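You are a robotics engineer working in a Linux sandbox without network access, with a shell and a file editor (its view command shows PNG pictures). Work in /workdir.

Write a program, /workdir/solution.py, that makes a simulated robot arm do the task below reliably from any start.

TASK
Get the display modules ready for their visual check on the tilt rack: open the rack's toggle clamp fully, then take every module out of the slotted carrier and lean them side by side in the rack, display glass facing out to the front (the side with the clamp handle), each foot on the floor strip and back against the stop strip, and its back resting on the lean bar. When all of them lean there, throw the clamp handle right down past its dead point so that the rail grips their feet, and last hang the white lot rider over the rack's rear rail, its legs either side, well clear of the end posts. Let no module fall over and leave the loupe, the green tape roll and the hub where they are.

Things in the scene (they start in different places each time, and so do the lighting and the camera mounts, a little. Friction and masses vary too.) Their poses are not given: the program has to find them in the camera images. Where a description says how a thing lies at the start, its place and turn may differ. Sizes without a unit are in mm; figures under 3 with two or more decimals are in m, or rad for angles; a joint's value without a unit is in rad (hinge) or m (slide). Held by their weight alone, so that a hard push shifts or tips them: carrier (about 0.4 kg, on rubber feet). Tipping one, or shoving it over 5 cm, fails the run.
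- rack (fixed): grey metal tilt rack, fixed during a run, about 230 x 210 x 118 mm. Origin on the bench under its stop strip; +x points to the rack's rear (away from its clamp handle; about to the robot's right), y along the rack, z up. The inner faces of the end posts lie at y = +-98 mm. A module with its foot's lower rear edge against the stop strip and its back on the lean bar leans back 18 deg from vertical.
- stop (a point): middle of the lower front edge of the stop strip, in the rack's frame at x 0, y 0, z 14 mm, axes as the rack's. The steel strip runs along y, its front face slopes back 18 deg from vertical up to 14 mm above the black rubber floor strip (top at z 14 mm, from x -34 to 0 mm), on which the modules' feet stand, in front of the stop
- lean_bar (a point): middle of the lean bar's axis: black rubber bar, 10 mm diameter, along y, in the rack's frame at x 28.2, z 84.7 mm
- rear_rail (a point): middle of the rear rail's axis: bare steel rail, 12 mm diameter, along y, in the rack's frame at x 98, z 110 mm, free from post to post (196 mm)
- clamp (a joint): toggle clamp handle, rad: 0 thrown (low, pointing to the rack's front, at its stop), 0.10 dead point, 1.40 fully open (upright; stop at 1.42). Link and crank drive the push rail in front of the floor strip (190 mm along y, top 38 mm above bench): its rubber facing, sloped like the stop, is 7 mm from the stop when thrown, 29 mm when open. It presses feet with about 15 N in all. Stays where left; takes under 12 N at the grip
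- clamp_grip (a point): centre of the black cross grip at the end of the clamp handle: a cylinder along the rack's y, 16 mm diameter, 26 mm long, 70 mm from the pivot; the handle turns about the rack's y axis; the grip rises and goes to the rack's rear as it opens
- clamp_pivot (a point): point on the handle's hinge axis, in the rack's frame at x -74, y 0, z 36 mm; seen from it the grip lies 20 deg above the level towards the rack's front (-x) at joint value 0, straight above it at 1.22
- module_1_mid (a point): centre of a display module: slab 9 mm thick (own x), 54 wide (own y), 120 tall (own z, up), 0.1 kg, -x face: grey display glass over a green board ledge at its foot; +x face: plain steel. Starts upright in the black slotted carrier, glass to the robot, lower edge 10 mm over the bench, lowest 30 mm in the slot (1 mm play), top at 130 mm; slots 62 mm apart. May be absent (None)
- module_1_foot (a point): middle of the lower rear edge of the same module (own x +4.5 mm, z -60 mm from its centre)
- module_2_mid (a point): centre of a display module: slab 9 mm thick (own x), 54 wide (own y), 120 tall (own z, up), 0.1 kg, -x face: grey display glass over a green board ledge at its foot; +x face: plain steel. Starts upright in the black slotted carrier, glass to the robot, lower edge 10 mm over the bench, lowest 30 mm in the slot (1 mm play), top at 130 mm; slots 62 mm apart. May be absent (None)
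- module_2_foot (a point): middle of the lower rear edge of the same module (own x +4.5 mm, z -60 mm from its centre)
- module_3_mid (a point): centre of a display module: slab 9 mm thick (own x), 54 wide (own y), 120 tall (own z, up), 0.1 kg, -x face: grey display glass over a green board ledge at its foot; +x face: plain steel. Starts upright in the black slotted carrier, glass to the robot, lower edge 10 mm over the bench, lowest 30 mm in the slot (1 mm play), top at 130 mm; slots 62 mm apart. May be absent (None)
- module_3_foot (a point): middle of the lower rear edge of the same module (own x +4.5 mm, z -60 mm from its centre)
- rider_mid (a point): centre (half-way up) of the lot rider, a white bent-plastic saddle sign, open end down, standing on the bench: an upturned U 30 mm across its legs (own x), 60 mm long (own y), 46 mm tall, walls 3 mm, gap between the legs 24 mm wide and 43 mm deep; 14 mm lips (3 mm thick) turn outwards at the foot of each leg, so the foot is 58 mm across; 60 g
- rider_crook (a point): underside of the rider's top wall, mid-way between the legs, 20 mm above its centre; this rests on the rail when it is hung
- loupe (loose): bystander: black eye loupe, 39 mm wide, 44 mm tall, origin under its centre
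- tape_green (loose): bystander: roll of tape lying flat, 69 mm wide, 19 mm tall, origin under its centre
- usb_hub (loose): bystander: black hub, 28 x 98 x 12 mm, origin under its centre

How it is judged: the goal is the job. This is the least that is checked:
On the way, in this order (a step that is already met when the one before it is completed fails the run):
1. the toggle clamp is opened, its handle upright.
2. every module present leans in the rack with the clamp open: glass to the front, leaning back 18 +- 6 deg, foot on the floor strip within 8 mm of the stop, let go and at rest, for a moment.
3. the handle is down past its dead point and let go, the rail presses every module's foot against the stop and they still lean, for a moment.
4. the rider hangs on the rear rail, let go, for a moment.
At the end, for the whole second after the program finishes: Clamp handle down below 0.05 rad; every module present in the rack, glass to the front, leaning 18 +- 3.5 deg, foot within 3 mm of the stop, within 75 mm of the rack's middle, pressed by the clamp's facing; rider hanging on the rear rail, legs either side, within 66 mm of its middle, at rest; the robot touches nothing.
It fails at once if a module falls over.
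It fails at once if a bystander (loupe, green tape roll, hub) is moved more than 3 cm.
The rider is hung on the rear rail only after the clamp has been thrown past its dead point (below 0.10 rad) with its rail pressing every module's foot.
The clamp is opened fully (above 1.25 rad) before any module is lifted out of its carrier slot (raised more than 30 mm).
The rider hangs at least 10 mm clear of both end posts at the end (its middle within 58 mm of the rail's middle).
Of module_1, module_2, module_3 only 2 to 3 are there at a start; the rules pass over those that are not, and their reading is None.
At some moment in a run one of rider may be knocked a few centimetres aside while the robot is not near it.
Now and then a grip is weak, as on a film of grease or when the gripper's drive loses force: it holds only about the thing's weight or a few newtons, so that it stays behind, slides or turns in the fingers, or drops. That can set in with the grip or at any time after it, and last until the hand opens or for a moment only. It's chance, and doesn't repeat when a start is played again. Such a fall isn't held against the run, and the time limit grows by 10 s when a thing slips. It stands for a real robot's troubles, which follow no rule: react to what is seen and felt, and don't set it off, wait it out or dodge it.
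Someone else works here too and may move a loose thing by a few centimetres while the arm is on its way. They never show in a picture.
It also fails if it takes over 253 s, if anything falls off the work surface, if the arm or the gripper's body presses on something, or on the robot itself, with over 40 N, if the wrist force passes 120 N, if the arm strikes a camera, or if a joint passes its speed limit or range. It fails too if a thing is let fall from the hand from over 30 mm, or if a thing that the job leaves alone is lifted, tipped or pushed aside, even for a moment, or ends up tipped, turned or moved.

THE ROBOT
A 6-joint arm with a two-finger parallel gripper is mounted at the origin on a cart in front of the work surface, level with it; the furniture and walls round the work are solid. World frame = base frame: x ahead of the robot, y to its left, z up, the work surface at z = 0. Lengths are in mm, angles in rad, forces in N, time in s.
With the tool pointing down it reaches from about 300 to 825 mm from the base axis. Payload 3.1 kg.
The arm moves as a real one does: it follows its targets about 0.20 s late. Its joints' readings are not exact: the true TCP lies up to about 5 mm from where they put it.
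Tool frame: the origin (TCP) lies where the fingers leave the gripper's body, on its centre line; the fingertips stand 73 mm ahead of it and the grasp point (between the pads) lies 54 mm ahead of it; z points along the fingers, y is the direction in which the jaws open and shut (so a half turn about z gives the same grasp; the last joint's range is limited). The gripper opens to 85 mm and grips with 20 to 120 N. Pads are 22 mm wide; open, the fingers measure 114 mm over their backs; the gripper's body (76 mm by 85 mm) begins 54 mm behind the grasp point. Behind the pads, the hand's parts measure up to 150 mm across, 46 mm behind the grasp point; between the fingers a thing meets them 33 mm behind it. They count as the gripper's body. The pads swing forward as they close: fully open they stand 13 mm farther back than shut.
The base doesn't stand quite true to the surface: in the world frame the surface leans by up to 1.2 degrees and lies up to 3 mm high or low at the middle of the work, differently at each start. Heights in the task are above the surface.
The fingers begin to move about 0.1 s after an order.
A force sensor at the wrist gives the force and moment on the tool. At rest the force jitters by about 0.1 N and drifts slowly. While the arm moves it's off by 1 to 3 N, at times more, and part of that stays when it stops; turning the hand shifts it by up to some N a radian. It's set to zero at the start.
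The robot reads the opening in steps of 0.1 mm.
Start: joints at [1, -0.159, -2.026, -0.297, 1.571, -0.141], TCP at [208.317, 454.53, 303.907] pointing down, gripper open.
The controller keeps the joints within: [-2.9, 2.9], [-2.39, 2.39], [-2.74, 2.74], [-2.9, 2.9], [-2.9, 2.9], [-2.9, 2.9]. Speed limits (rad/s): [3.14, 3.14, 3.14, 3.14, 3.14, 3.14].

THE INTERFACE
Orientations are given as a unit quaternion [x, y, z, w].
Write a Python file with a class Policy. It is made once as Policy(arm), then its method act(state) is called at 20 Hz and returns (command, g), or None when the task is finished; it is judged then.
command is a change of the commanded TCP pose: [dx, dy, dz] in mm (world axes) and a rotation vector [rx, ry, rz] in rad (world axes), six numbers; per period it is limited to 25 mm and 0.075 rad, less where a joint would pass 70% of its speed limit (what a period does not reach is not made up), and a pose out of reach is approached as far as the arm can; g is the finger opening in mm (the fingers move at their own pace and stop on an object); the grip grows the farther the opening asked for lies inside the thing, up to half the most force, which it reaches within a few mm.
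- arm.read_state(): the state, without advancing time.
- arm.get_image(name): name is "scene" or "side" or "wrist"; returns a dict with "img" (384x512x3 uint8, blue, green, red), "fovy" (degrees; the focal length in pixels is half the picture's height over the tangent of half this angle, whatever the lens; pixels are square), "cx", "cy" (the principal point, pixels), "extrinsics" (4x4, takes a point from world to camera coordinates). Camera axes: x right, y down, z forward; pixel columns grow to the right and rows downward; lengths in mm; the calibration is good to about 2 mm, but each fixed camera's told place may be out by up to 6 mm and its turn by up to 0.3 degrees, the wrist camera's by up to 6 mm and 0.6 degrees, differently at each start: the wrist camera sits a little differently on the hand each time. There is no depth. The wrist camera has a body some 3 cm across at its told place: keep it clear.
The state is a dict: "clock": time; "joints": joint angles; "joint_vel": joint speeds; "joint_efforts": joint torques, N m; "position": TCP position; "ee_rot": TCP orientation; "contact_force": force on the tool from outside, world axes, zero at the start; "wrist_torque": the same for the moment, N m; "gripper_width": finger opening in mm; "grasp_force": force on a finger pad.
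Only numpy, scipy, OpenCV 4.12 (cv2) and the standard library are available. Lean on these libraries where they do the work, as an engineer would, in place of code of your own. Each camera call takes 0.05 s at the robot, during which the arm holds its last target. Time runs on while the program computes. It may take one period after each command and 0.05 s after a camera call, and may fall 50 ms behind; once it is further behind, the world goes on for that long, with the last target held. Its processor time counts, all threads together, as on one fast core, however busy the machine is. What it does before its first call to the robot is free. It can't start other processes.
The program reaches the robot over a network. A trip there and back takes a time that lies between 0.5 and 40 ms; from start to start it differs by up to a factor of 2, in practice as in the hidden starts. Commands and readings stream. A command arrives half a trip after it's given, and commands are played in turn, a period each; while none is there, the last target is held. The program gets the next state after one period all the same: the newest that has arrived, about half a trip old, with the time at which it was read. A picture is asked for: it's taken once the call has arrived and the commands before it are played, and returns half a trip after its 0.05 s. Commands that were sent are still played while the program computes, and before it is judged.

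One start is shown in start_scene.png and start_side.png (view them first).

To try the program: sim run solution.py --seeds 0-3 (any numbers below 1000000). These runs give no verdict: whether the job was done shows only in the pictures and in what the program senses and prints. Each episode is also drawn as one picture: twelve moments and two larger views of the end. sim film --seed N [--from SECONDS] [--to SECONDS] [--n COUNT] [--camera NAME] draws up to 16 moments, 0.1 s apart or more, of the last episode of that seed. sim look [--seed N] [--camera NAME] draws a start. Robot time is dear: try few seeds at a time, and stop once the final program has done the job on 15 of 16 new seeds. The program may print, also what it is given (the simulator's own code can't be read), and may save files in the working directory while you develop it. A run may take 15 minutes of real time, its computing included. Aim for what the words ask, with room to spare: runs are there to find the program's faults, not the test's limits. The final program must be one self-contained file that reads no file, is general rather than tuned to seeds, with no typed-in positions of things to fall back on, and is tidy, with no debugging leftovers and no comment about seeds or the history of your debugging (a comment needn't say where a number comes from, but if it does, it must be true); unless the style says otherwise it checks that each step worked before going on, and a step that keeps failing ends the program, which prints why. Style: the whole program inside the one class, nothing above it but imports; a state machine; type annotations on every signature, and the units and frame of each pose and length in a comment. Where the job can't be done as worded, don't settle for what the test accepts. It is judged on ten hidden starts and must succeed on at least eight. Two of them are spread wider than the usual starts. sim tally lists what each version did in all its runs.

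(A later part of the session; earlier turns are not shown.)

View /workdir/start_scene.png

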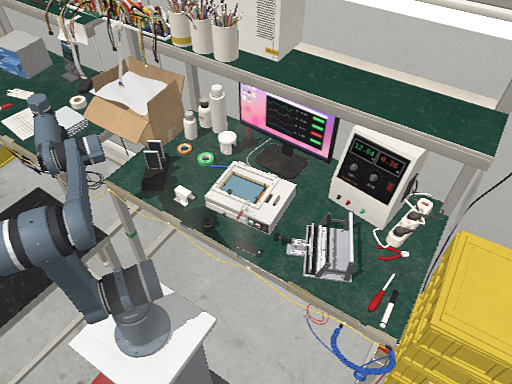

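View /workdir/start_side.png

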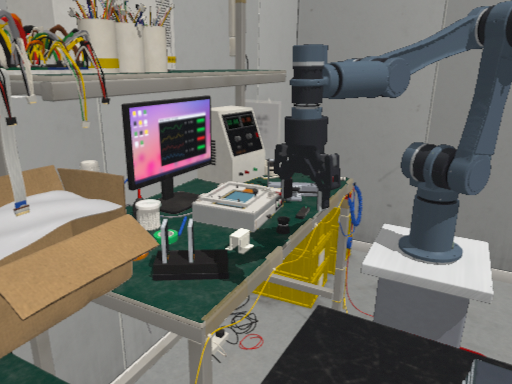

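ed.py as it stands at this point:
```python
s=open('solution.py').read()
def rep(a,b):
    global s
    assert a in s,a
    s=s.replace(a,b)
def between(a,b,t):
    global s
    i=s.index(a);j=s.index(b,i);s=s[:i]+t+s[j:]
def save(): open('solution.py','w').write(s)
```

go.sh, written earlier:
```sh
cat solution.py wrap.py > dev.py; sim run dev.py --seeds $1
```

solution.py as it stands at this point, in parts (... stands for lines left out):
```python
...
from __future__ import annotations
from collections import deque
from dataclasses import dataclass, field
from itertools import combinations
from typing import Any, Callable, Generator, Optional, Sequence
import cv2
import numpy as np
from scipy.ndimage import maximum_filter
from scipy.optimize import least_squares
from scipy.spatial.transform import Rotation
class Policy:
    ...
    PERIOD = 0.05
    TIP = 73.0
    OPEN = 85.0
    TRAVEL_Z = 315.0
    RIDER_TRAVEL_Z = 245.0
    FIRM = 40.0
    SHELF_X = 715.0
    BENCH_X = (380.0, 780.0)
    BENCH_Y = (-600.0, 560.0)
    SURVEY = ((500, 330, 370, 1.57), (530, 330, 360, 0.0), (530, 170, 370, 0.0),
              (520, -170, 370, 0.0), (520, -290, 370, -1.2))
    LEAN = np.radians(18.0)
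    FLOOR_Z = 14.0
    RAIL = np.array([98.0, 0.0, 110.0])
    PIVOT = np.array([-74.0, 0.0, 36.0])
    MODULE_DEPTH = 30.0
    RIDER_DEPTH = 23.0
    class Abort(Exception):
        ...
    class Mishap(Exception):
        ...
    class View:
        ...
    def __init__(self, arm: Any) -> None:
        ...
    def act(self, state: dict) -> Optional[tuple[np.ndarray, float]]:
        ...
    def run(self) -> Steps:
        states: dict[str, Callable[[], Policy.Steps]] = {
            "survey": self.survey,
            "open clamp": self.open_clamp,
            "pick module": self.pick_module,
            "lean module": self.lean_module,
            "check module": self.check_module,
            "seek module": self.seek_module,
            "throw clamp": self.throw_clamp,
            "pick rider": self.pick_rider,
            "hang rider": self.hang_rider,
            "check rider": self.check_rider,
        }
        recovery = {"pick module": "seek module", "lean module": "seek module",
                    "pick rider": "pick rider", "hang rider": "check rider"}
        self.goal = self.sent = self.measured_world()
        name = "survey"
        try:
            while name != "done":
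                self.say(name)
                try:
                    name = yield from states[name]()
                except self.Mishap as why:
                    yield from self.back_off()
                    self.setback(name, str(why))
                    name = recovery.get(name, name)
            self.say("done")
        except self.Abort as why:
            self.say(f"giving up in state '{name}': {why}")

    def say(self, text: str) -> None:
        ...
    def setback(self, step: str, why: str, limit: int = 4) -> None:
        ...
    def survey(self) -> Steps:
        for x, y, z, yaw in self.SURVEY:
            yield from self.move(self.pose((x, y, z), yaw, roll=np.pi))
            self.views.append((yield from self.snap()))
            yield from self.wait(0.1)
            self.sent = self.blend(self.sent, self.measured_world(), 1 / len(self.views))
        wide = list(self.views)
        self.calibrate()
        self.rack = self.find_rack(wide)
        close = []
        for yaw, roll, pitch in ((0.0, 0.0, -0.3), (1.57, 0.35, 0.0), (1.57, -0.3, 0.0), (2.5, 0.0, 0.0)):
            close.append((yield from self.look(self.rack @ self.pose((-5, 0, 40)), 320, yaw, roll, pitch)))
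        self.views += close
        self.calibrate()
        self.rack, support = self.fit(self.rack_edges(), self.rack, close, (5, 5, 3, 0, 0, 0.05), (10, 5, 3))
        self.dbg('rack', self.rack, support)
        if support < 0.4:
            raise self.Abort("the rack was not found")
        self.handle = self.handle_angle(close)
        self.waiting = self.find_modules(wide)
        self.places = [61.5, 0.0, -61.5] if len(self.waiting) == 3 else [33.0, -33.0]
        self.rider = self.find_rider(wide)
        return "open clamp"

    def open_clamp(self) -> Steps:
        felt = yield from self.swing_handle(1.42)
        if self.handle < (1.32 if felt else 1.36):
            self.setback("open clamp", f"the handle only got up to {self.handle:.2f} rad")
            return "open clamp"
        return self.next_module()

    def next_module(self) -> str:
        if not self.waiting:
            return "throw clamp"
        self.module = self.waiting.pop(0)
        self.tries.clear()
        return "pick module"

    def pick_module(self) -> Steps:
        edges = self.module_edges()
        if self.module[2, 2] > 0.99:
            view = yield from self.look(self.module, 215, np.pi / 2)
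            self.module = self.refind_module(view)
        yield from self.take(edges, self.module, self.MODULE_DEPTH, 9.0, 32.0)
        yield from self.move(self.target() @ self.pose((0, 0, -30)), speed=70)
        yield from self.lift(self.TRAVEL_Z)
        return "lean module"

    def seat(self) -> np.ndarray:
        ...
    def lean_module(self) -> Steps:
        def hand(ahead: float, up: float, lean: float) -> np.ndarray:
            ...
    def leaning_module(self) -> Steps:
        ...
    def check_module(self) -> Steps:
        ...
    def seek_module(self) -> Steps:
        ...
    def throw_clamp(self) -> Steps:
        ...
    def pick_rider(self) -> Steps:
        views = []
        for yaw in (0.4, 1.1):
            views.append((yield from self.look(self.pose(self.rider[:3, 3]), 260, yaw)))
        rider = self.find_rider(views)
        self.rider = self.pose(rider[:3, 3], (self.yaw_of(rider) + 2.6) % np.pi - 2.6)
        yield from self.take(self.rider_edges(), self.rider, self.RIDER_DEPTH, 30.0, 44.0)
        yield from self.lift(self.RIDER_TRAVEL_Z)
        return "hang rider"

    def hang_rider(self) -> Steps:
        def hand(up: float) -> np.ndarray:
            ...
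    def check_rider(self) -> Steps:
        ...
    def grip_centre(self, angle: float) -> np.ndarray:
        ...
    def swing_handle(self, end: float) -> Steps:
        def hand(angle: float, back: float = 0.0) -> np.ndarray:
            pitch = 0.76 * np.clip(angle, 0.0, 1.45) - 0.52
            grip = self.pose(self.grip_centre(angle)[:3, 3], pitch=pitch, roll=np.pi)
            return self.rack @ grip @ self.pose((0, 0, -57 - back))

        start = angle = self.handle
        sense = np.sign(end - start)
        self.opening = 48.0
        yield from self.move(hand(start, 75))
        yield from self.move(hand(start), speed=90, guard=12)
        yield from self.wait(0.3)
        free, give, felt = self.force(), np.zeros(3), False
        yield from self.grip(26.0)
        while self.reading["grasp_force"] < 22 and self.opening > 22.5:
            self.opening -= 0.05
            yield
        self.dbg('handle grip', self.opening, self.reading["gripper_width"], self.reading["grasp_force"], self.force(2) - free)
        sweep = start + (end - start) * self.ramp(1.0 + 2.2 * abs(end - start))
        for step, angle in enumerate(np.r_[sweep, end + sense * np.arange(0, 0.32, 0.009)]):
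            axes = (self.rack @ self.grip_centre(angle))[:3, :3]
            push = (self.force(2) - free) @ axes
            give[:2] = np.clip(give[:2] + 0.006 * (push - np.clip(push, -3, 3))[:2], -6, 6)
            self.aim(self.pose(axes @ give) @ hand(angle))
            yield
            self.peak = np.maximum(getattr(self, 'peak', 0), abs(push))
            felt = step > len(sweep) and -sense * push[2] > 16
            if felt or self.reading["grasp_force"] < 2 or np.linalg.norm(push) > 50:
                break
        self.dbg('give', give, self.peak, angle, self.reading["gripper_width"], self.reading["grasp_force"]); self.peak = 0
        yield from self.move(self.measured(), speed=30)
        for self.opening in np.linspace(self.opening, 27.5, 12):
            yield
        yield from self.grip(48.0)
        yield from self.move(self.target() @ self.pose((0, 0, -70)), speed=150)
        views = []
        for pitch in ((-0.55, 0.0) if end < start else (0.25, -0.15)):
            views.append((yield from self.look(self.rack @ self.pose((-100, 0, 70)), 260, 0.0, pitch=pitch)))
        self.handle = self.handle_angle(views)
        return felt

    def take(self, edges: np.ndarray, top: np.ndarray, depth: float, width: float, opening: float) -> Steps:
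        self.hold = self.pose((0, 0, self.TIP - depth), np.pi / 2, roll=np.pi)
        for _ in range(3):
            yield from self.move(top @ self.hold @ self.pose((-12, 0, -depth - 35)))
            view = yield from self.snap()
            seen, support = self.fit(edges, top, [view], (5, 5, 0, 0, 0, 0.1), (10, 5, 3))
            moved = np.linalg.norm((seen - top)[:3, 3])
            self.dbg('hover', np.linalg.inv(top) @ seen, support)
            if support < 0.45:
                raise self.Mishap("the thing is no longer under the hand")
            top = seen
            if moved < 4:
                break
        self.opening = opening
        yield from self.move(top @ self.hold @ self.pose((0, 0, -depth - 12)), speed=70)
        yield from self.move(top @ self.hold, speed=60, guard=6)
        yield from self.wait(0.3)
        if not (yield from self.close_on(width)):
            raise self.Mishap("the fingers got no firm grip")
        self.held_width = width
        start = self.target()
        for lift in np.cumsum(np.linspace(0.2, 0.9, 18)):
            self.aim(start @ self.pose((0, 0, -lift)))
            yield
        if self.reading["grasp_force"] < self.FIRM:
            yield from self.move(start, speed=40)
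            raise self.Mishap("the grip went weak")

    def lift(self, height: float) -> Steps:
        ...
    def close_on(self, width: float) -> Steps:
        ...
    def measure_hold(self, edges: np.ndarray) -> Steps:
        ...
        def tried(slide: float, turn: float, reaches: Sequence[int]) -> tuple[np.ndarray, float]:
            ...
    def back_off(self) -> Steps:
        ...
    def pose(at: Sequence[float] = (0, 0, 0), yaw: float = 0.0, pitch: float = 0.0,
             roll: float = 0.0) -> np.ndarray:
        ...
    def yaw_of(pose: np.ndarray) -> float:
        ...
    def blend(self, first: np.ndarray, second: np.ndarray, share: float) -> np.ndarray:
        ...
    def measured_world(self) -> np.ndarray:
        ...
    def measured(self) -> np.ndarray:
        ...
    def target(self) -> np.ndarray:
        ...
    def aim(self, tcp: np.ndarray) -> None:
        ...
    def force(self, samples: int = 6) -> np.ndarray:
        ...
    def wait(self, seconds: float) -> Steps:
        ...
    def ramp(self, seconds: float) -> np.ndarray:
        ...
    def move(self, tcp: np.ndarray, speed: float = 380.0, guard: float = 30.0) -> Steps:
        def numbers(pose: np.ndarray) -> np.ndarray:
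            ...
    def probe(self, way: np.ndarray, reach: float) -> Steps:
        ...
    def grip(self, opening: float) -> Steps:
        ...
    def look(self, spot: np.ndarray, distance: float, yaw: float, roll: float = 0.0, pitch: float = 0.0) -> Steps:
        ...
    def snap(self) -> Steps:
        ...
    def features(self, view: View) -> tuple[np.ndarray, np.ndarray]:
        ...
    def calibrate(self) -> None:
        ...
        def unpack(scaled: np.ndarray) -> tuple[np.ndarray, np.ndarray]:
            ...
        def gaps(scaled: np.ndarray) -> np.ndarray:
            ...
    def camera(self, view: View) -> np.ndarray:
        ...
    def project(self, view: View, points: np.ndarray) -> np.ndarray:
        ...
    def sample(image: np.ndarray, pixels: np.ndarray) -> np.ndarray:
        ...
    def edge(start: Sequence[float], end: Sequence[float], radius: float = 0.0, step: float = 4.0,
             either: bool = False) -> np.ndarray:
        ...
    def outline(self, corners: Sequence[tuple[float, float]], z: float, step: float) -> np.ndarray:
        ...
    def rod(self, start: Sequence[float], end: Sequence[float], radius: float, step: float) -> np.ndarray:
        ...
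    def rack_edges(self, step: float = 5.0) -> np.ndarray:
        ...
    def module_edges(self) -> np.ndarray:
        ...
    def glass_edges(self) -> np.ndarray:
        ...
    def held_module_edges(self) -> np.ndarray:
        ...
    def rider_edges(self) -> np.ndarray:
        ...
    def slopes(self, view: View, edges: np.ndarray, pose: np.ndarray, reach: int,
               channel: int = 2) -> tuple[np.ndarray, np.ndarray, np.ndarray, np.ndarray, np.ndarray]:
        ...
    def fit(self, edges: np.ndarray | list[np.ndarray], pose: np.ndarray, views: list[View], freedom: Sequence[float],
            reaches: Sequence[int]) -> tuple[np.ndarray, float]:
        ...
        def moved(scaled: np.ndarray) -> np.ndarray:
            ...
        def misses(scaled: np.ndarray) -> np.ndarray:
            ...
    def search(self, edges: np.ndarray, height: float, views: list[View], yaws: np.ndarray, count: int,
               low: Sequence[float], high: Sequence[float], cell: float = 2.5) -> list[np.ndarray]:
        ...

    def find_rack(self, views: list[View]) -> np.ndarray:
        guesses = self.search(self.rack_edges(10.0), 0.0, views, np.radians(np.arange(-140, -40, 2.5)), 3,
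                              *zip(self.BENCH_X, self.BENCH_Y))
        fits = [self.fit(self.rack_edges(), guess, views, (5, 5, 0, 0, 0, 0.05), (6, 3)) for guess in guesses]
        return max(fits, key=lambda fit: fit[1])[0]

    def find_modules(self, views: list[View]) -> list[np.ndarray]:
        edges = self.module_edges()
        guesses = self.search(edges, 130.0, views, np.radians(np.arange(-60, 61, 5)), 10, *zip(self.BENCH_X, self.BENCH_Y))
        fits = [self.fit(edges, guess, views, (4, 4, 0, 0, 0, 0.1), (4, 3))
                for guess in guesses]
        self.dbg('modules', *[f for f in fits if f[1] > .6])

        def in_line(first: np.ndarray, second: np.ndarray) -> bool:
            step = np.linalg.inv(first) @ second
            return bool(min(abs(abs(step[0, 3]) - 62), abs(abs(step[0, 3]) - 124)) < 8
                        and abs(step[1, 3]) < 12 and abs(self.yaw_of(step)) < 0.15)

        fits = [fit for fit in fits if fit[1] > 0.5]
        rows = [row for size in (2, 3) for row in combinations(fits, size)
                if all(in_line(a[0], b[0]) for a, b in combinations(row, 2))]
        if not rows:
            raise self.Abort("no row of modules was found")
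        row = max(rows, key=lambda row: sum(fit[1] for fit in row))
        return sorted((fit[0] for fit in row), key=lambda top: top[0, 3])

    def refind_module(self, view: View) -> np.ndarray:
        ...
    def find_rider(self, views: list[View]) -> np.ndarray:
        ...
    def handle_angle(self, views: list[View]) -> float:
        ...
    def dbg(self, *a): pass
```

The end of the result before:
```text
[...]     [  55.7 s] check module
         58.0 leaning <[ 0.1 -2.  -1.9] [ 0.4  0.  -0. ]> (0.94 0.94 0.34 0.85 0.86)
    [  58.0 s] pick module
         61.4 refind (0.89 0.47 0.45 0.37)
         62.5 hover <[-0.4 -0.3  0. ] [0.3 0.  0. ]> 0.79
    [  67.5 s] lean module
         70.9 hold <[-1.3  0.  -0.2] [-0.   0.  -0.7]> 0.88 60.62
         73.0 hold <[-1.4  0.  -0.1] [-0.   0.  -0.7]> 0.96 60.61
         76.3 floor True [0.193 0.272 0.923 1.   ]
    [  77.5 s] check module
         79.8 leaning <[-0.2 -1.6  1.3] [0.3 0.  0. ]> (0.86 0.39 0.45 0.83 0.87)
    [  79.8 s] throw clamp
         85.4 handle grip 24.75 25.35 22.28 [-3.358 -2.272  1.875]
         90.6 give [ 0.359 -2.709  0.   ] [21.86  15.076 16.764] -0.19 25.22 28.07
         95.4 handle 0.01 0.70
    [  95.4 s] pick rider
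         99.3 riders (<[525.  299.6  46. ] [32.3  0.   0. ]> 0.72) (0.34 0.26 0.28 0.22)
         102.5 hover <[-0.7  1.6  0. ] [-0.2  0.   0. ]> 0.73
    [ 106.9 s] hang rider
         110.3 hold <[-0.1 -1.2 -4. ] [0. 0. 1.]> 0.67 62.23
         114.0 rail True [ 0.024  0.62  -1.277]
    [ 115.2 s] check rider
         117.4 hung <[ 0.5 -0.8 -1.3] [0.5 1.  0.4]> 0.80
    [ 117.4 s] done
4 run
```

```bash
cd /workdir; python3 - <<'E'
from ed import *
between("    def take(","        yield from self.wait(0.3)\n        if not (yield from self.close_on",'''    def take(self, top: np.ndarray, depth: float, width: float, opening: float) -> Steps:
        self.hold = self.pose((0, 0, self.TIP - depth), np.pi / 2, roll=np.pi)
        self.opening = opening
        yield from self.move(top @ self.hold @ self.pose((0, 0, -depth - 35)), speed=90)
        yield from self.wait(0.2)
        yield from self.move(top @ self.hold, speed=65, guard=6)
''')
between("        edges = self.module_edges()\n        if self.module","        yield from self.move(self.target() @ self.pose((0, 0, -30))",'''        if self.module[2, 2] > 0.99:
            view = yield from self.look(self.module, 200, np.pi / 2)
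            self.module = self.refind_module(view)
        yield from self.take(self.module, self.MODULE_DEPTH, 9.0, 32.0)
''')
rep('''        yield from self.take(self.rider_edges(), self.rider, self''','''        view = yield from self.look(self.rider, 215, np.pi / 2)
        seen, support = self.fit(self.rider_edges(), self.rider, [view], (5, 5, 0, 0, 0, 0.1), (6, 3, 3))
        self.dbg('hover', np.linalg.inv(self.rider) @ seen, support)
        if support < 0.5 or np.linalg.norm((seen - self.rider)[:3, 3]) > 4:
            self.setback("find rider", "the rider has moved")
            return "pick rider"
        yield from self.take(seen, self''')
rep('''            return "open clamp"
        return self.next_module()
''','''            return "open clamp"
        return "count modules"

    def count_modules(self) -> Steps:
        middle = self.blend(self.waiting[0], self.waiting[-1], 0.5)
        view = yield from self.look(middle, 270, np.pi / 2, -0.35)
        self.waiting = self.find_modules([view], 0.72)
        self.places = [61.5, 0.0, -61.5] if len(self.waiting) == 3 else [33.0, -33.0]
        self.say(f"{len(self.waiting)} modules")
        return self.next_module()
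''')
rep('''self.find_modules(wide)
        self.places = [61.5, 0.0, -61.5] if len(self.waiting) == 3 else [33.0, -33.0]
''','''self.find_modules(wide, 0.6)
''')
rep("def find_modules(self, views: list[View])","def find_modules(self, views: list[View], least: float)");rep("if fit[1] > 0.5]","if fit[1] > least]")
rep('''            "pick module": self.pick_module,''','''            "count modules": self.count_modules,
            "pick module": self.pick_module,''')
save()
E
sh go.sh 13-20 > o.txt; grep -v -e calib -e drawn -e 'handle grip' -e 'rack <' -e 's\] pick module' -e 's\] lean module' -e 's\] check' o.txt
```

```text
seed 13: ran (153.91 s, 3.33 s of it while the program computed)
  peaks (forces smoothed over 0.04 s; joint_speed as a share of its limit): {'wrist_N': 47.2, 'joint_speed': 0.52}; upsets: ['rider was moved 32 mm at 37.1 s', 'rider knocked at 51.2 s']
  printed:
    log 16
    [   0.0 s] survey
         17.7 handle 0.01 0.55
         17.7 modules (<[582.8 350.5 130. ] [1.6 0.  0. ]> 0.89) (<[521.1 348.9 130. ] [1.6 0.  0. ]> 0.99) (<[459.7 347.2 130. ] [1.5 0.  0. ]> 0.81)
         17.7 riders (<[541.4 232.6  46. ] [35.1  0.   0. ]> 0.85) (0.53 0.18 0.40 0.19)
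    [  17.7 s] open clamp
         30.2 give [-1.171 -0.804  0.   ] [18.354 10.822 17.644] 1.57 25.22 24.76
         34.8 handle 1.43 0.36
    [  34.8 s] count modules
         38.8 modules (<[519.8 348.8 130. ] [1.6 0.  0. ]> 1.00) (<[458.5 347.  130. ] [1.5 0.  0. ]> 1.00) (<[581.3 350.3 130. ] [1.7 0.  0. ]> 1.00)
    [  38.8 s] 3 modules
         40.0 refind (1.00 0.84 0.47 0.21)
         49.5 hold <[-2.  -0.  -3.1] [-0.   0.   0.2]> 0.65 65.36
         51.7 hold <[-2.3 -0.  -2.1] [0.  0.  0.5]> 0.67 65.38
    [  51.7 s] the thing has shifted in the fingers; allowing for it
         54.4 floor True [0.166 0.414 2.474 1.   ]
         57.7 leaning <[ 0.5 -1.1 -1.8] [ 0.5  0.  -0.1]> (0.97 0.37 0.46 0.97 0.97)
         61.1 refind (1.00 0.87 0.42 0.16)
         70.7 hold <[-2. -0. -2.] [ 0.  0. -0.]> 0.67 65.35
         72.8 hold <[-2.  -0.  -1.8] [0.  0.  0.2]> 0.76 65.34
         75.3 floor True [0.618 0.341 5.119 1.   ]
         78.6 leaning <[ 0.6 -0.7 -2.2] [ 0.4  0.  -0.2]> (0.97 0.41 0.44 0.97 0.97)
         82.0 refind (1.00 0.45 0.21 0.34)
         91.7 hold <[-1.8  0.   1.9] [-0.   0.  -0.4]> 0.75 60.70
         93.8 hold <[-2.  -0.   2.7] [ 0.   0.  -0.1]> 0.78 60.70
         97.2 floor True [-0.15   0.306  0.032  1.   ]
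         100.6 leaning <[ 0.1 -1.3 -2.5] [0.8 0.  0. ]> (1.00 0.41 0.40 0.95 1.00)
    [ 100.6 s] throw clamp
         111.5 give [-0.028 -2.836  0.   ] [25.731 14.961 17.395] -0.21 25.22 28.66
         116.2 handle 0.02 0.55
    [ 116.2 s] pick rider
         120.1 riders (<[537.8 170.2  46. ] [35.2  0.   0. ]> 0.80) (0.34 0.35 0.16 0.30)
         123.3 hover <[-0.2  1.   0. ] [-0.3  0.   0. ]> 0.75
    [ 129.6 s] the hand met something on its way; trying again
    [ 129.6 s] pick rider
         133.1 riders (<[526.7 177.4  46. ] [45.2  0.   0. ]> 0.81) (0.27 0.20 0.22 0.27)
         136.0 hover <[0.1 0.9 0. ] [0.1 0.  0. ]> 0.73
    [ 141.6 s] hang rider
         144.7 hold <[ 1.4 -0.  -4.7] [-0.   0.  -0.9]> 0.35 63.15
    [ 144.7 s] the thing has shifted in the fingers; allowing for it
         149.1 rail False [ 1.842  0.101 -2.71 ]
         152.5 hung <[-0.9  5.7 -0.7] [ 3.4 -1.7  0.4]> 0.74
    [ 152.5 s] done
seed 14: ran (146.52 s, 3.32 s of it while the program computed)
  peaks (forces smoothed over 0.04 s; joint_speed as a share of its limit): {'wrist_N': 33.59, 'joint_speed': 0.54}; upsets: ['rider knocked at 19.4 s']
  printed:
    log 13
    [   0.0 s] survey
         18.0 handle 0.01 0.55
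         18.0 modules (<[488.4 415.3 130. ] [27.4  0.   0. ]> 1.00) (<[543.  443.7 130. ] [27.4  0.   0. ]> 1.00) (<[433.4 387.  130. ] [27.7  0.   0. ]> 1.00) (<[442.5 250.3 130. ] [0.3 0.  0. ]> 0.67) (<[ 505.3 -278.4  130. ] [-64.7   0.    0. ]> 0.61)
         18.0 riders (<[614.5 208.1  46. ] [10.8  0.   0. ]> 0.74) (0.46 0.19 0.35 0.28)
    [  18.0 s] open clamp
         30.6 give [-1.721 -1.435  0.   ] [24.26  15.286 16.88 ] 1.57 25.22 25.20
         35.1 handle 1.42 0.29
    [  35.1 s] count modules
         39.6 modules (<[433.  386.8 130. ] [27.4  0.   0. ]> 1.00) (<[487.  415.1 130. ] [27.  0.  0.]> 1.00) (<[541.8 443.4 130. ] [27.7  0.   0. ]> 0.95)
    [  39.6 s] 3 modules
         40.8 refind (1.00 1.00 0.16 0.34)
         50.1 hold <[-1.4 -0.   1.7] [-0.   0.  -0.5]> 0.69 60.88
         52.2 hold <[-1.5 -0.   1.9] [-0.   0.  -0.3]> 0.71 60.88
         55.3 floor True [0.201 0.274 1.409 1.   ]
         58.6 leaning <[ 0.2 -1.3 -1.3] [ 0.4  0.  -0.1]> (0.94 0.94 0.37 0.94 0.94)
         62.0 refind (1.00 1.00 0.45 0.18)
         WEAK 66.6667 2.4190112203359604
    [  68.6 s] the grip went weak; trying again
    [  68.6 s] seek module
         69.6 refind (0.97 1.00 0.42 0.16)
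         79.1 hold <[-1.4 -0.   1.6] [-0.   0.  -0.6]> 0.69 60.74
         81.2 hold <[-1.4 -0.   2. ] [ 0.   0.  -0.2]> 0.71 60.74
         84.2 floor True [0.247 0.15  1.093 1.   ]
         87.6 leaning <[ 0.  -1.6 -1.4] [ 0.6  0.  -0.1]> (0.91 0.91 0.38 0.90 0.91)
         91.2 refind (1.00 0.42 0.21 0.29)
         101.0 hold <[-1.5 -0.   2.5] [ 0.   0.  -0.4]> 0.69 61.01
         103.1 hold <[-1.5 -0.   2.6] [-0.   0.  -0.4]> 0.71 61.02
         106.3 floor True [0.182 0.1   0.759 1.   ]
         109.7 leaning <[ 0.1 -1.9 -1.8] [1.1 0.  0.1]> (0.97 0.40 0.37 0.97 0.97)
    [ 109.7 s] throw clamp
         120.1 give [ 0.319 -1.221  0.   ] [22.647 12.991 16.291] -0.13 25.22 27.99
         124.5 handle 0.01 0.46
    [ 124.5 s] pick rider
         128.2 riders (<[626.3 176.4  46. ] [5.5 0.  0. ]> 0.72) (0.15 0.23 0.15 0.23)
         129.6 hover <[ 0.2 -0.2  0. ] [0.2 0.  0. ]> 0.73
    [ 135.2 s] hang rider
         138.0 hold <[-0.2 -0.1 -1.1] [-0.   0.   0.1]> 0.54 62.36
         141.7 rail True [-0.103  0.545 -0.326]
         145.1 hung <[ 3.5 -0.4  0.9] [0.2 4.6 0.3]> 0.53
    [ 145.1 s] done
seed 15: ran (117.98 s, 3.21 s of it while the program computed)
  peaks (forces smoothed over 0.04 s; joint_speed as a share of its limit): {'wrist_N': 34.65, 'joint_speed': 0.49}; upsets: ['rider knocked at 28.5 s']
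  printed:
    log 14
    [   0.0 s] survey
         17.9 handle 0.02 0.56
         17.9 modules (<[495.9 275.1 130. ] [11.  0.  0.]> 0.98) (<[435.6 263.4 130. ] [11.8  0.   0. ]> 1.00)
         17.9 riders (<[609.9 190.6  46. ] [-1.2  0.   0. ]> 0.71) (0.54 0.23 0.23 0.18)
    [  17.9 s] open clamp
         30.9 give [-0.185 -0.212  0.   ] [17.807  9.637 17.81 ] 1.57 25.22 24.76
         35.5 handle 1.43 0.42
    [  35.5 s] count modules
         39.8 modules (<[434.  262.5 130. ] [11.2  0.   0. ]> 1.00) (<[494.4 274.5 130. ] [11.1  0.   0. ]> 1.00)
    [  39.8 s] 2 modules
         41.0 refind (1.00 1.00 0.71 0.47)
         50.1 hold <[-1.6 -0.  -2.9] [-0.   0.  -0.3]> 0.92 61.04
         52.3 hold <[-1.2 -0.  -1.1] [ 0.   0.  -0.3]> 1.00 61.04
         55.5 floor True [0.064 0.26  0.65  1.   ]
         59.0 leaning <[-0.3 -0.7  2.3] [ 0.3  0.  -0.3]> (0.89 0.88 0.40 0.89 0.88)
         62.0 refind (1.00 0.42 0.63 0.42)
         71.1 hold <[-1.5  0.  -2.6] [ 0.   0.  -0.2]> 0.92 60.73
         73.2 hold <[-1.3 -0.  -0.6] [-0.   0.  -0.3]> 1.00 60.73
         76.5 floor True [0.086 0.223 0.104 1.   ]
         80.0 leaning <[-0.4 -0.8  2.3] [ 0.2  0.  -0.1]> (0.89 0.44 0.47 0.90 0.90)
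    [  80.0 s] throw clamp
         90.9 give [-0.603 -0.279  0.   ] [20.704 14.142 18.178] -0.20 25.22 28.39
         95.6 handle 0.01 0.66
    [  95.6 s] pick rider
         99.6 riders (<[539.5 177.8  46. ] [-1.2  0.   0. ]> 0.78) (0.22 0.19 0.23 0.26)
         100.9 hover <[-0.6 -0.3  0. ] [-0.2  0.   0. ]> 0.72
    [ 106.5 s] hang rider
         109.4 hold <[-1.   0.  -4.7] [-0.   0.   0.4]> 0.78 62.38
         113.2 rail True [ 0.249  0.343 -0.245]
         116.6 hung <[-0.3  0.7  0.2] [0.5 0.1 0.3]> 0.77
    [ 116.6 s] done
seed 16: ran (153.82 s, 3.57 s of it while the program computed)
  peaks (forces smoothed over 0.04 s; joint_speed as a share of its limit): {'wrist_N': 100.12, 'joint_speed': 0.49}; upsets: ['rider was moved 20 mm at 21.9 s']
  printed:
    log 15
    [   0.0 s] survey
         17.9 handle 0.02 0.60
         17.9 modules (<[566.  416.8 130. ] [32.6  0.   0. ]> 1.00) (<[514.1 383.8 130. ] [32.5  0.   0. ]> 1.00) (<[462.2 350.7 130. ] [32.7  0.   0. ]> 1.00) (<[441.4 250.1 130. ] [0.3 0.  0. ]> 0.70)
         17.9 riders (<[426.  125.6  46. ] [6.3 0.  0. ]> 0.86) (0.45 0.31 0.27 0.21)
    [  17.9 s] open clamp
         30.8 give [-0.565 -1.186  0.   ] [13.198 13.081 17.932] 1.61 25.22 24.85
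         35.4 handle 1.42 0.30
    [  35.4 s] count modules
         40.1 modules (<[461.6 350.2 130. ] [32.5  0.   0. ]> 1.00) (<[513.2 383.4 130. ] [32.5  0.   0. ]> 1.00) (<[564.8 416.7 130. ] [32.5  0.   0. ]> 1.00)
    [  40.1 s] 3 modules
         41.3 refind (1.00 1.00 0.39 0.37)
         50.4 hold <[-0.9  0.  -0.6] [ 0.   0.  -0.5]> 0.84 60.91
         52.5 hold <[-1.   0.  -0.6] [-0.   0.  -0.6]> 0.96 60.93
         55.6 floor True [0.091 0.322 1.24  1.   ]
         59.0 leaning <[-0.  -1.2  3.1] [ 0.5  0.  -0. ]> (0.87 0.89 0.38 0.89 0.87)
         62.1 refind (1.00 1.00 0.42 0.21)
         71.5 hold <[-0.9  0.  -0.5] [-0.   0.  -0.5]> 0.86 60.94
         73.6 hold <[-1.   0.  -0.4] [ 0.   0.  -0.5]> 0.94 60.96
         76.7 floor True [0.076 0.294 0.898 1.   ]
         80.1 leaning <[-0.1 -1.   2.9] [ 0.8 -0.  -0.1]> (0.89 0.90 0.39 0.90 0.89)
         83.6 refind (1.00 0.21 0.45 0.21)
         93.3 hold <[-1.  -0.   0.2] [-0.   0.  -0.5]> 0.86 60.92
         95.5 hold <[-1.   0.   0.2] [ 0.   0.  -0.5]> 0.96 60.95
         98.6 floor True [0.12  0.127 0.551 1.   ]
         102.0 leaning <[-0.1 -1.3  2.4] [ 0.8  0.  -0. ]> (0.90 0.40 0.40 0.91 0.91)
    [ 102.0 s] throw clamp
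         112.9 give [ 0.552 -2.197  0.   ] [22.539 14.215 17.988] -0.20 25.22 28.60
         117.5 handle 0.01 0.55
    [ 117.5 s] pick rider
         121.4 riders (<[444.  121.8  46. ] [6.1 0.  0. ]> 0.71) (0.26 0.18 0.22 0.25)
         122.7 hover <[ 0.  -0.3  0. ] [-0.1  0.   0. ]> 0.72
    [ 126.6 s] the hand met something on its way; trying again
    [ 126.6 s] pick rider
         129.9 riders (<[444.2 121.8  46. ] [6.2 0.  0. ]> 0.62) (0.22 0.23 0.32 0.21)
         131.4 hover <[-0.2 -0.1  0. ] [-0.2  0.   0. ]> 0.72
    [ 135.2 s] the hand met something on its way; trying again
    [ 135.2 s] pick rider
         138.6 riders (<[444.2 121.8  46. ] [6.1 0.  0. ]> 0.64) (0.19 0.22 0.32 0.21)
         140.0 hover <[-0.1 -0.2  0. ] [-0.1  0.   0. ]> 0.72
    [ 143.8 s] the hand met something on its way; trying again
    [ 143.8 s] pick rider
         147.2 riders (<[444.2 121.8  46. ] [6.1 0.  0. ]> 0.64) (0.19 0.32 0.23 0.20)
         148.7 hover <[-0.2 -0.1  0. ] [-0.1  0.   0. ]> 0.72
    [ 152.5 s] giving up in state 'pick rider': the hand met something on its way (4 failed tries)
seed 17: ran (130.22 s, 3.27 s of it while the program computed)
  peaks (forces smoothed over 0.04 s; joint_speed as a share of its limit): {'wrist_N': 32.8, 'joint_speed': 0.53}; upsets: ['rider knocked at 19.4 s']
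  printed:
    log 17
    [   0.0 s] survey
         17.9 handle 0.03 0.67
         17.9 modules (<[534.7 353.4 130. ] [10.4  0.   0. ]> 0.99) (<[474.2 342.1 130. ] [10.6  0.   0. ]> 1.00) (<[ 627.3 -401.2  130. ] [-68.9   0.    0. ]> 0.76)
         17.9 riders (<[473.5 214.3  46. ] [8.8 0.  0. ]> 0.84) (0.51 0.26 0.24 0.26)
    [  17.9 s] open clamp
         30.4 give [-0.554 -0.796  0.   ] [17.85  11.504 16.339] 1.58 25.22 23.73
         35.0 handle 1.43 0.50
    [  35.0 s] count modules
         39.2 modules (<[472.7 341.8 130. ] [10.6  0.   0. ]> 1.00) (<[532.9 353.1 130. ] [10.7  0.   0. ]> 1.00)
    [  39.2 s] 2 modules
         40.5 refind (1.00 1.00 0.34 0.42)
         49.9 hold <[-1.3  0.  -2.6] [ 0.   0.  -0.5]> 0.88 60.84
         52.1 hold <[-1.2  0.  -1.3] [-0.   0.  -0.5]> 0.98 60.83
         55.2 floor True [0.223 0.198 1.469 1.   ]
         58.7 leaning <[ 0.2 -1.5 -1.9] [0.7 0.  0. ]> (0.95 0.64 0.34 0.94 0.94)
         62.1 refind (1.00 0.29 0.32 0.34)
         71.7 hold <[-1.3  0.  -1.7] [ 0.   0.  -0.5]> 0.90 60.62
         73.9 hold <[-1.2  0.  -0.6] [ 0.   0.  -0.5]> 0.96 60.61
         77.2 floor True [0.088 0.183 0.528 1.   ]
         80.7 leaning <[ 0.2 -1.4 -2.5] [0.5 0.  0. ]> (0.87 0.46 0.40 0.85 0.85)
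    [  80.7 s] throw clamp
         91.7 give [ 0.063 -2.127  0.   ] [23.863 15.344 18.311] -0.21 25.22 28.44
         96.5 handle 0.01 0.66
    [  96.5 s] pick rider
         100.4 riders (<[444. 177.  46.] [8.7 0.  0. ]> 0.81) (0.29 0.22 0.18 0.29)
         101.9 hover <[-0.7 -0.4  0. ] [-0.  0.  0.]> 0.84
         WEAK 106.3667 2.7368467929773033
    [ 108.3 s] the grip went weak; trying again
    [ 108.3 s] pick rider
         111.7 riders (<[443.4 176.7  46. ] [9. 0. 0.]> 0.77) (0.33 0.29 0.20 0.33)
         113.2 hover <[-0.4 -0.1  0. ] [0.1 0.  0. ]> 0.84
    [ 118.8 s] hang rider
         121.8 hold <[-0.3 -0.  -2.7] [-0.   0.  -0.1]> 0.70 62.25
         125.4 rail True [ 0.197  0.41  -1.464]
         128.8 hung <[ 0.   0.1 -0.9] [-0.1 -0.2  0.3]> 0.66
    [ 128.8 s] done
seed 18: ran (148.83 s, 3.41 s of it while the program computed)
  peaks (forces smoothed over 0.04 s; joint_speed as a share of its limit): {'wrist_N': 29.49, 'joint_speed': 0.49}; upsets: ['rider knocked at 20.1 s', 'rider was moved 35 mm at 82.7 s']
  printed:
    log 18
    [   0.0 s] survey
         17.7 handle 0.02 0.61
         17.7 modules (<[556.  422.4 130. ] [25.6  0.   0. ]> 1.00) (<[500.6 395.9 130. ] [25.6  0.   0. ]> 1.00) (<[444.8 369.5 130. ] [26.2  0.   0. ]> 1.00) (<[445.1 253.  130. ] [-0.3  0.   0. ]> 0.70)
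         17.7 riders (<[577.8 245.5  46. ] [24.4  0.   0. ]> 0.74) (0.45 0.37 0.16 0.23)
    [  17.7 s] open clamp
         30.3 give [-0.661 -0.508  0.   ] [14.816  8.64  16.497] 1.56 25.22 24.08
         34.7 handle 1.42 0.40
    [  34.7 s] count modules
         39.3 modules (<[443.9 369.1 130. ] [25.6  0.   0. ]> 1.00) (<[499.  395.5 130. ] [25.7  0.   0. ]> 1.00) (<[554.3 422.  130. ] [25.7  0.   0. ]> 1.00)
    [  39.3 s] 3 modules
         40.5 refind (1.00 1.00 0.32 0.37)
         50.0 hold <[-1.7 -0.   1. ] [-0.   0.   0.3]> 0.57 61.01
         52.1 hold <[-1.4  0.  -0.9] [ 0.   0.  -0.8]> 0.90 61.03
         55.1 floor True [0.271 0.245 1.725 1.   ]
         58.5 leaning <[ 0.5 -1.8 -1.7] [ 0.4  0.  -0. ]> (0.96 0.90 0.49 0.95 0.95)
         61.9 refind (1.00 1.00 0.42 0.13)
         71.6 hold <[-1.7 -0.   1. ] [-0.   0.   0.4]> 0.55 61.12
         73.8 hold <[-1.3  0.1 -1.1] [ 0.   0.  -0.6]> 0.90 61.13
         76.9 floor True [0.205 0.22  1.094 1.   ]
         80.3 leaning <[ 0.5 -1.7 -2.3] [0.6 0.  0. ]> (0.91 0.51 0.54 0.91 0.93)
         84.0 refind (1.00 0.21 0.42 0.18)
         WEAK 88.5833 6.497967392206192
    [  90.5 s] the grip went weak; trying again
    [  90.5 s] seek module
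         91.5 refind (1.00 0.29 0.29 0.16)
         101.4 hold <[-1.7 -0.   1.3] [0.  0.  0.6]> 0.59 60.69
         103.5 hold <[-1.3  0.  -0.7] [-0.   0.  -0.5]> 0.90 60.68
         106.7 floor True [0.163 0.203 0.514 1.   ]
         110.1 leaning <[ 0.5 -1.4 -2.8] [0.7 0.  0. ]> (0.97 0.44 0.61 0.97 0.97)
    [ 110.1 s] throw clamp
         121.0 give [-0.008 -1.521  0.   ] [21.315 15.074 16.564] -0.21 25.22 28.31
         125.6 handle 0.01 0.62
    [ 125.6 s] pick rider
         129.6 riders (<[611.6 278.9  46. ] [23.6  0.   0. ]> 0.70) (0.43 0.29 0.28 0.10)
         131.4 hover <[ 0.2 -0.3  0. ] [0.1 0.  0. ]> 0.70
    [ 137.0 s] hang rider
         140.3 hold <[-0.5  0.  -3.3] [ 0.   0.  -0.1]> 0.63 62.34
         144.1 rail True [ 0.225  0.372 -0.69 ]
         147.4 hung <[ 0.2  0.6 -0.5] [0.1 0.4 0.3]> 0.71
    [ 147.4 s] done
seed 19: ran (136.77 s, 3.2 s of it while the program computed)
  peaks (forces smoothed over 0.04 s; joint_speed as a share of its limit): {'wrist_N': 27.42, 'joint_speed': 0.5}; upsets: ['rider knocked at 7.8 s']
  printed:
    log 19
    [   0.0 s] survey
         18.1 handle 0.02 0.58
         18.1 modules (<[606.2 303.6 130. ] [13.6  0.   0. ]> 1.00) (<[486.4 274.7 130. ] [13.5  0.   0. ]> 0.98) (<[546.2 289.2 130. ] [13.6  0.   0. ]> 0.94) (<[443.3 252.  130. ] [0.3 0.  0. ]> 0.67)
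         18.1 riders (<[606.5 182.9  46. ] [10.6  0.   0. ]> 0.70) (0.46 0.36 0.39 0.20)
    [  18.1 s] open clamp
         30.4 give [-0.526 -0.418  0.   ] [15.272 10.097 16.19 ] 1.56 25.22 24.43
         34.8 handle 1.42 0.36
    [  34.8 s] count modules
         39.1 modules (<[485.7 274.3 130. ] [13.5  0.   0. ]> 1.00) (<[545.4 288.5 130. ] [13.3  0.   0. ]> 1.00) (<[605.2 303.1 130. ] [13.2  0.   0. ]> 0.87)
    [  39.1 s] 3 modules
         40.3 refind (1.00 1.00 0.16 0.08)
         49.1 hold <[-0.9  0.  -1.5] [ 0.   0.  -0.3]> 0.92 60.84
         51.2 hold <[-0.8  0.  -1.2] [-0.   0.  -0.2]> 1.00 60.84
         54.3 floor True [0.104 0.317 0.599 1.   ]
         57.7 leaning <[ 0.1 -0.6 -1.5] [ 0.2  0.  -0.3]> (0.96 0.38 0.40 0.86 0.85)
         60.6 refind (1.00 1.00 0.63 0.26)
         69.5 hold <[-1.  -0.   0.2] [-0.   0.  -0.5]> 0.92 61.06
         71.5 hold <[-1.  -0.   0.3] [ 0.   0.  -0.4]> 1.00 61.07
         74.8 floor True [ 0.026  0.273 -0.074  1.   ]
         78.2 leaning <[ 0.  -1.4 -1.8] [ 0.1  0.  -0. ]> (0.96 0.94 0.45 0.89 0.86)
         81.2 refind (1.00 0.34 0.29 0.26)
         90.3 hold <[-1.  -0.   0.4] [-0.   0.  -0.5]> 0.92 60.66
         92.4 hold <[-1.   0.   0.4] [ 0.   0.  -0.4]> 1.00 60.68
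         95.8 floor True [-0.08   0.21  -0.756  1.   ]
         99.2 leaning <[ 0.2 -1.2 -2.5] [0.6 0.  0. ]> (0.96 0.36 0.46 0.95 0.96)
    [  99.2 s] throw clamp
         109.8 give [-1.685 -0.615  0.   ] [18.199  8.575 18.143] -0.14 25.22 27.19
         114.2 handle 0.01 0.65
    [ 114.2 s] pick rider
         118.1 riders (<[641.6 206.4  46. ] [17.  0.  0.]> 0.71) (0.20 0.19 0.20 0.21)
         119.7 hover <[ 0.2 -0.4  0. ] [-0.2  0.   0. ]> 0.74
    [ 125.2 s] hang rider
         128.2 hold <[-0.4 -0.1 -2.1] [-0.   0.   0.4]> 0.63 62.48
         131.9 rail True [0.225 0.362 0.278]
         135.4 hung <[-0.2  0.6 -0.4] [-0.1  0.1  0.7]> 0.73
    [ 135.4 s] done
seed 20: ran (41.03 s, 1.48 s of it while the program computed)
  peaks (forces smoothed over 0.04 s; joint_speed as a share of its limit): {'wrist_N': 41.26, 'joint_speed': 0.48}; upsets: ['rider was moved 26 mm at 37.0 s']
  printed:
    log 20
    [   0.0 s] survey
         17.9 handle 0.03 0.53
         17.9 modules (<[579.5 392.9 130. ] [20.6  0.   0. ]> 0.80) (<[522.1 371.4 130. ] [20.4  0.   0. ]> 0.91) (<[441.8 249.6 130. ] [-0.1  0.   0. ]> 0.67)
         17.9 riders (<[427.7 200.6  46. ] [1.3 0.  0. ]> 0.84) (0.51 0.22 0.26 0.23)
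    [  17.9 s] open clamp
         30.5 give [-0.569 -1.269  0.   ] [15.872 15.401 16.117] 1.61 25.22 25.05
         35.1 handle 1.42 0.34
    [  35.1 s] count modules
         39.5 modules (<[521.  371.2 130. ] [20.5  0.   0. ]> 1.00) (<[578.8 392.8 130. ] [20.5  0.   0. ]> 0.66)
    [  39.5 s] giving up in state 'count modules': no row of modules was found
8 run
```

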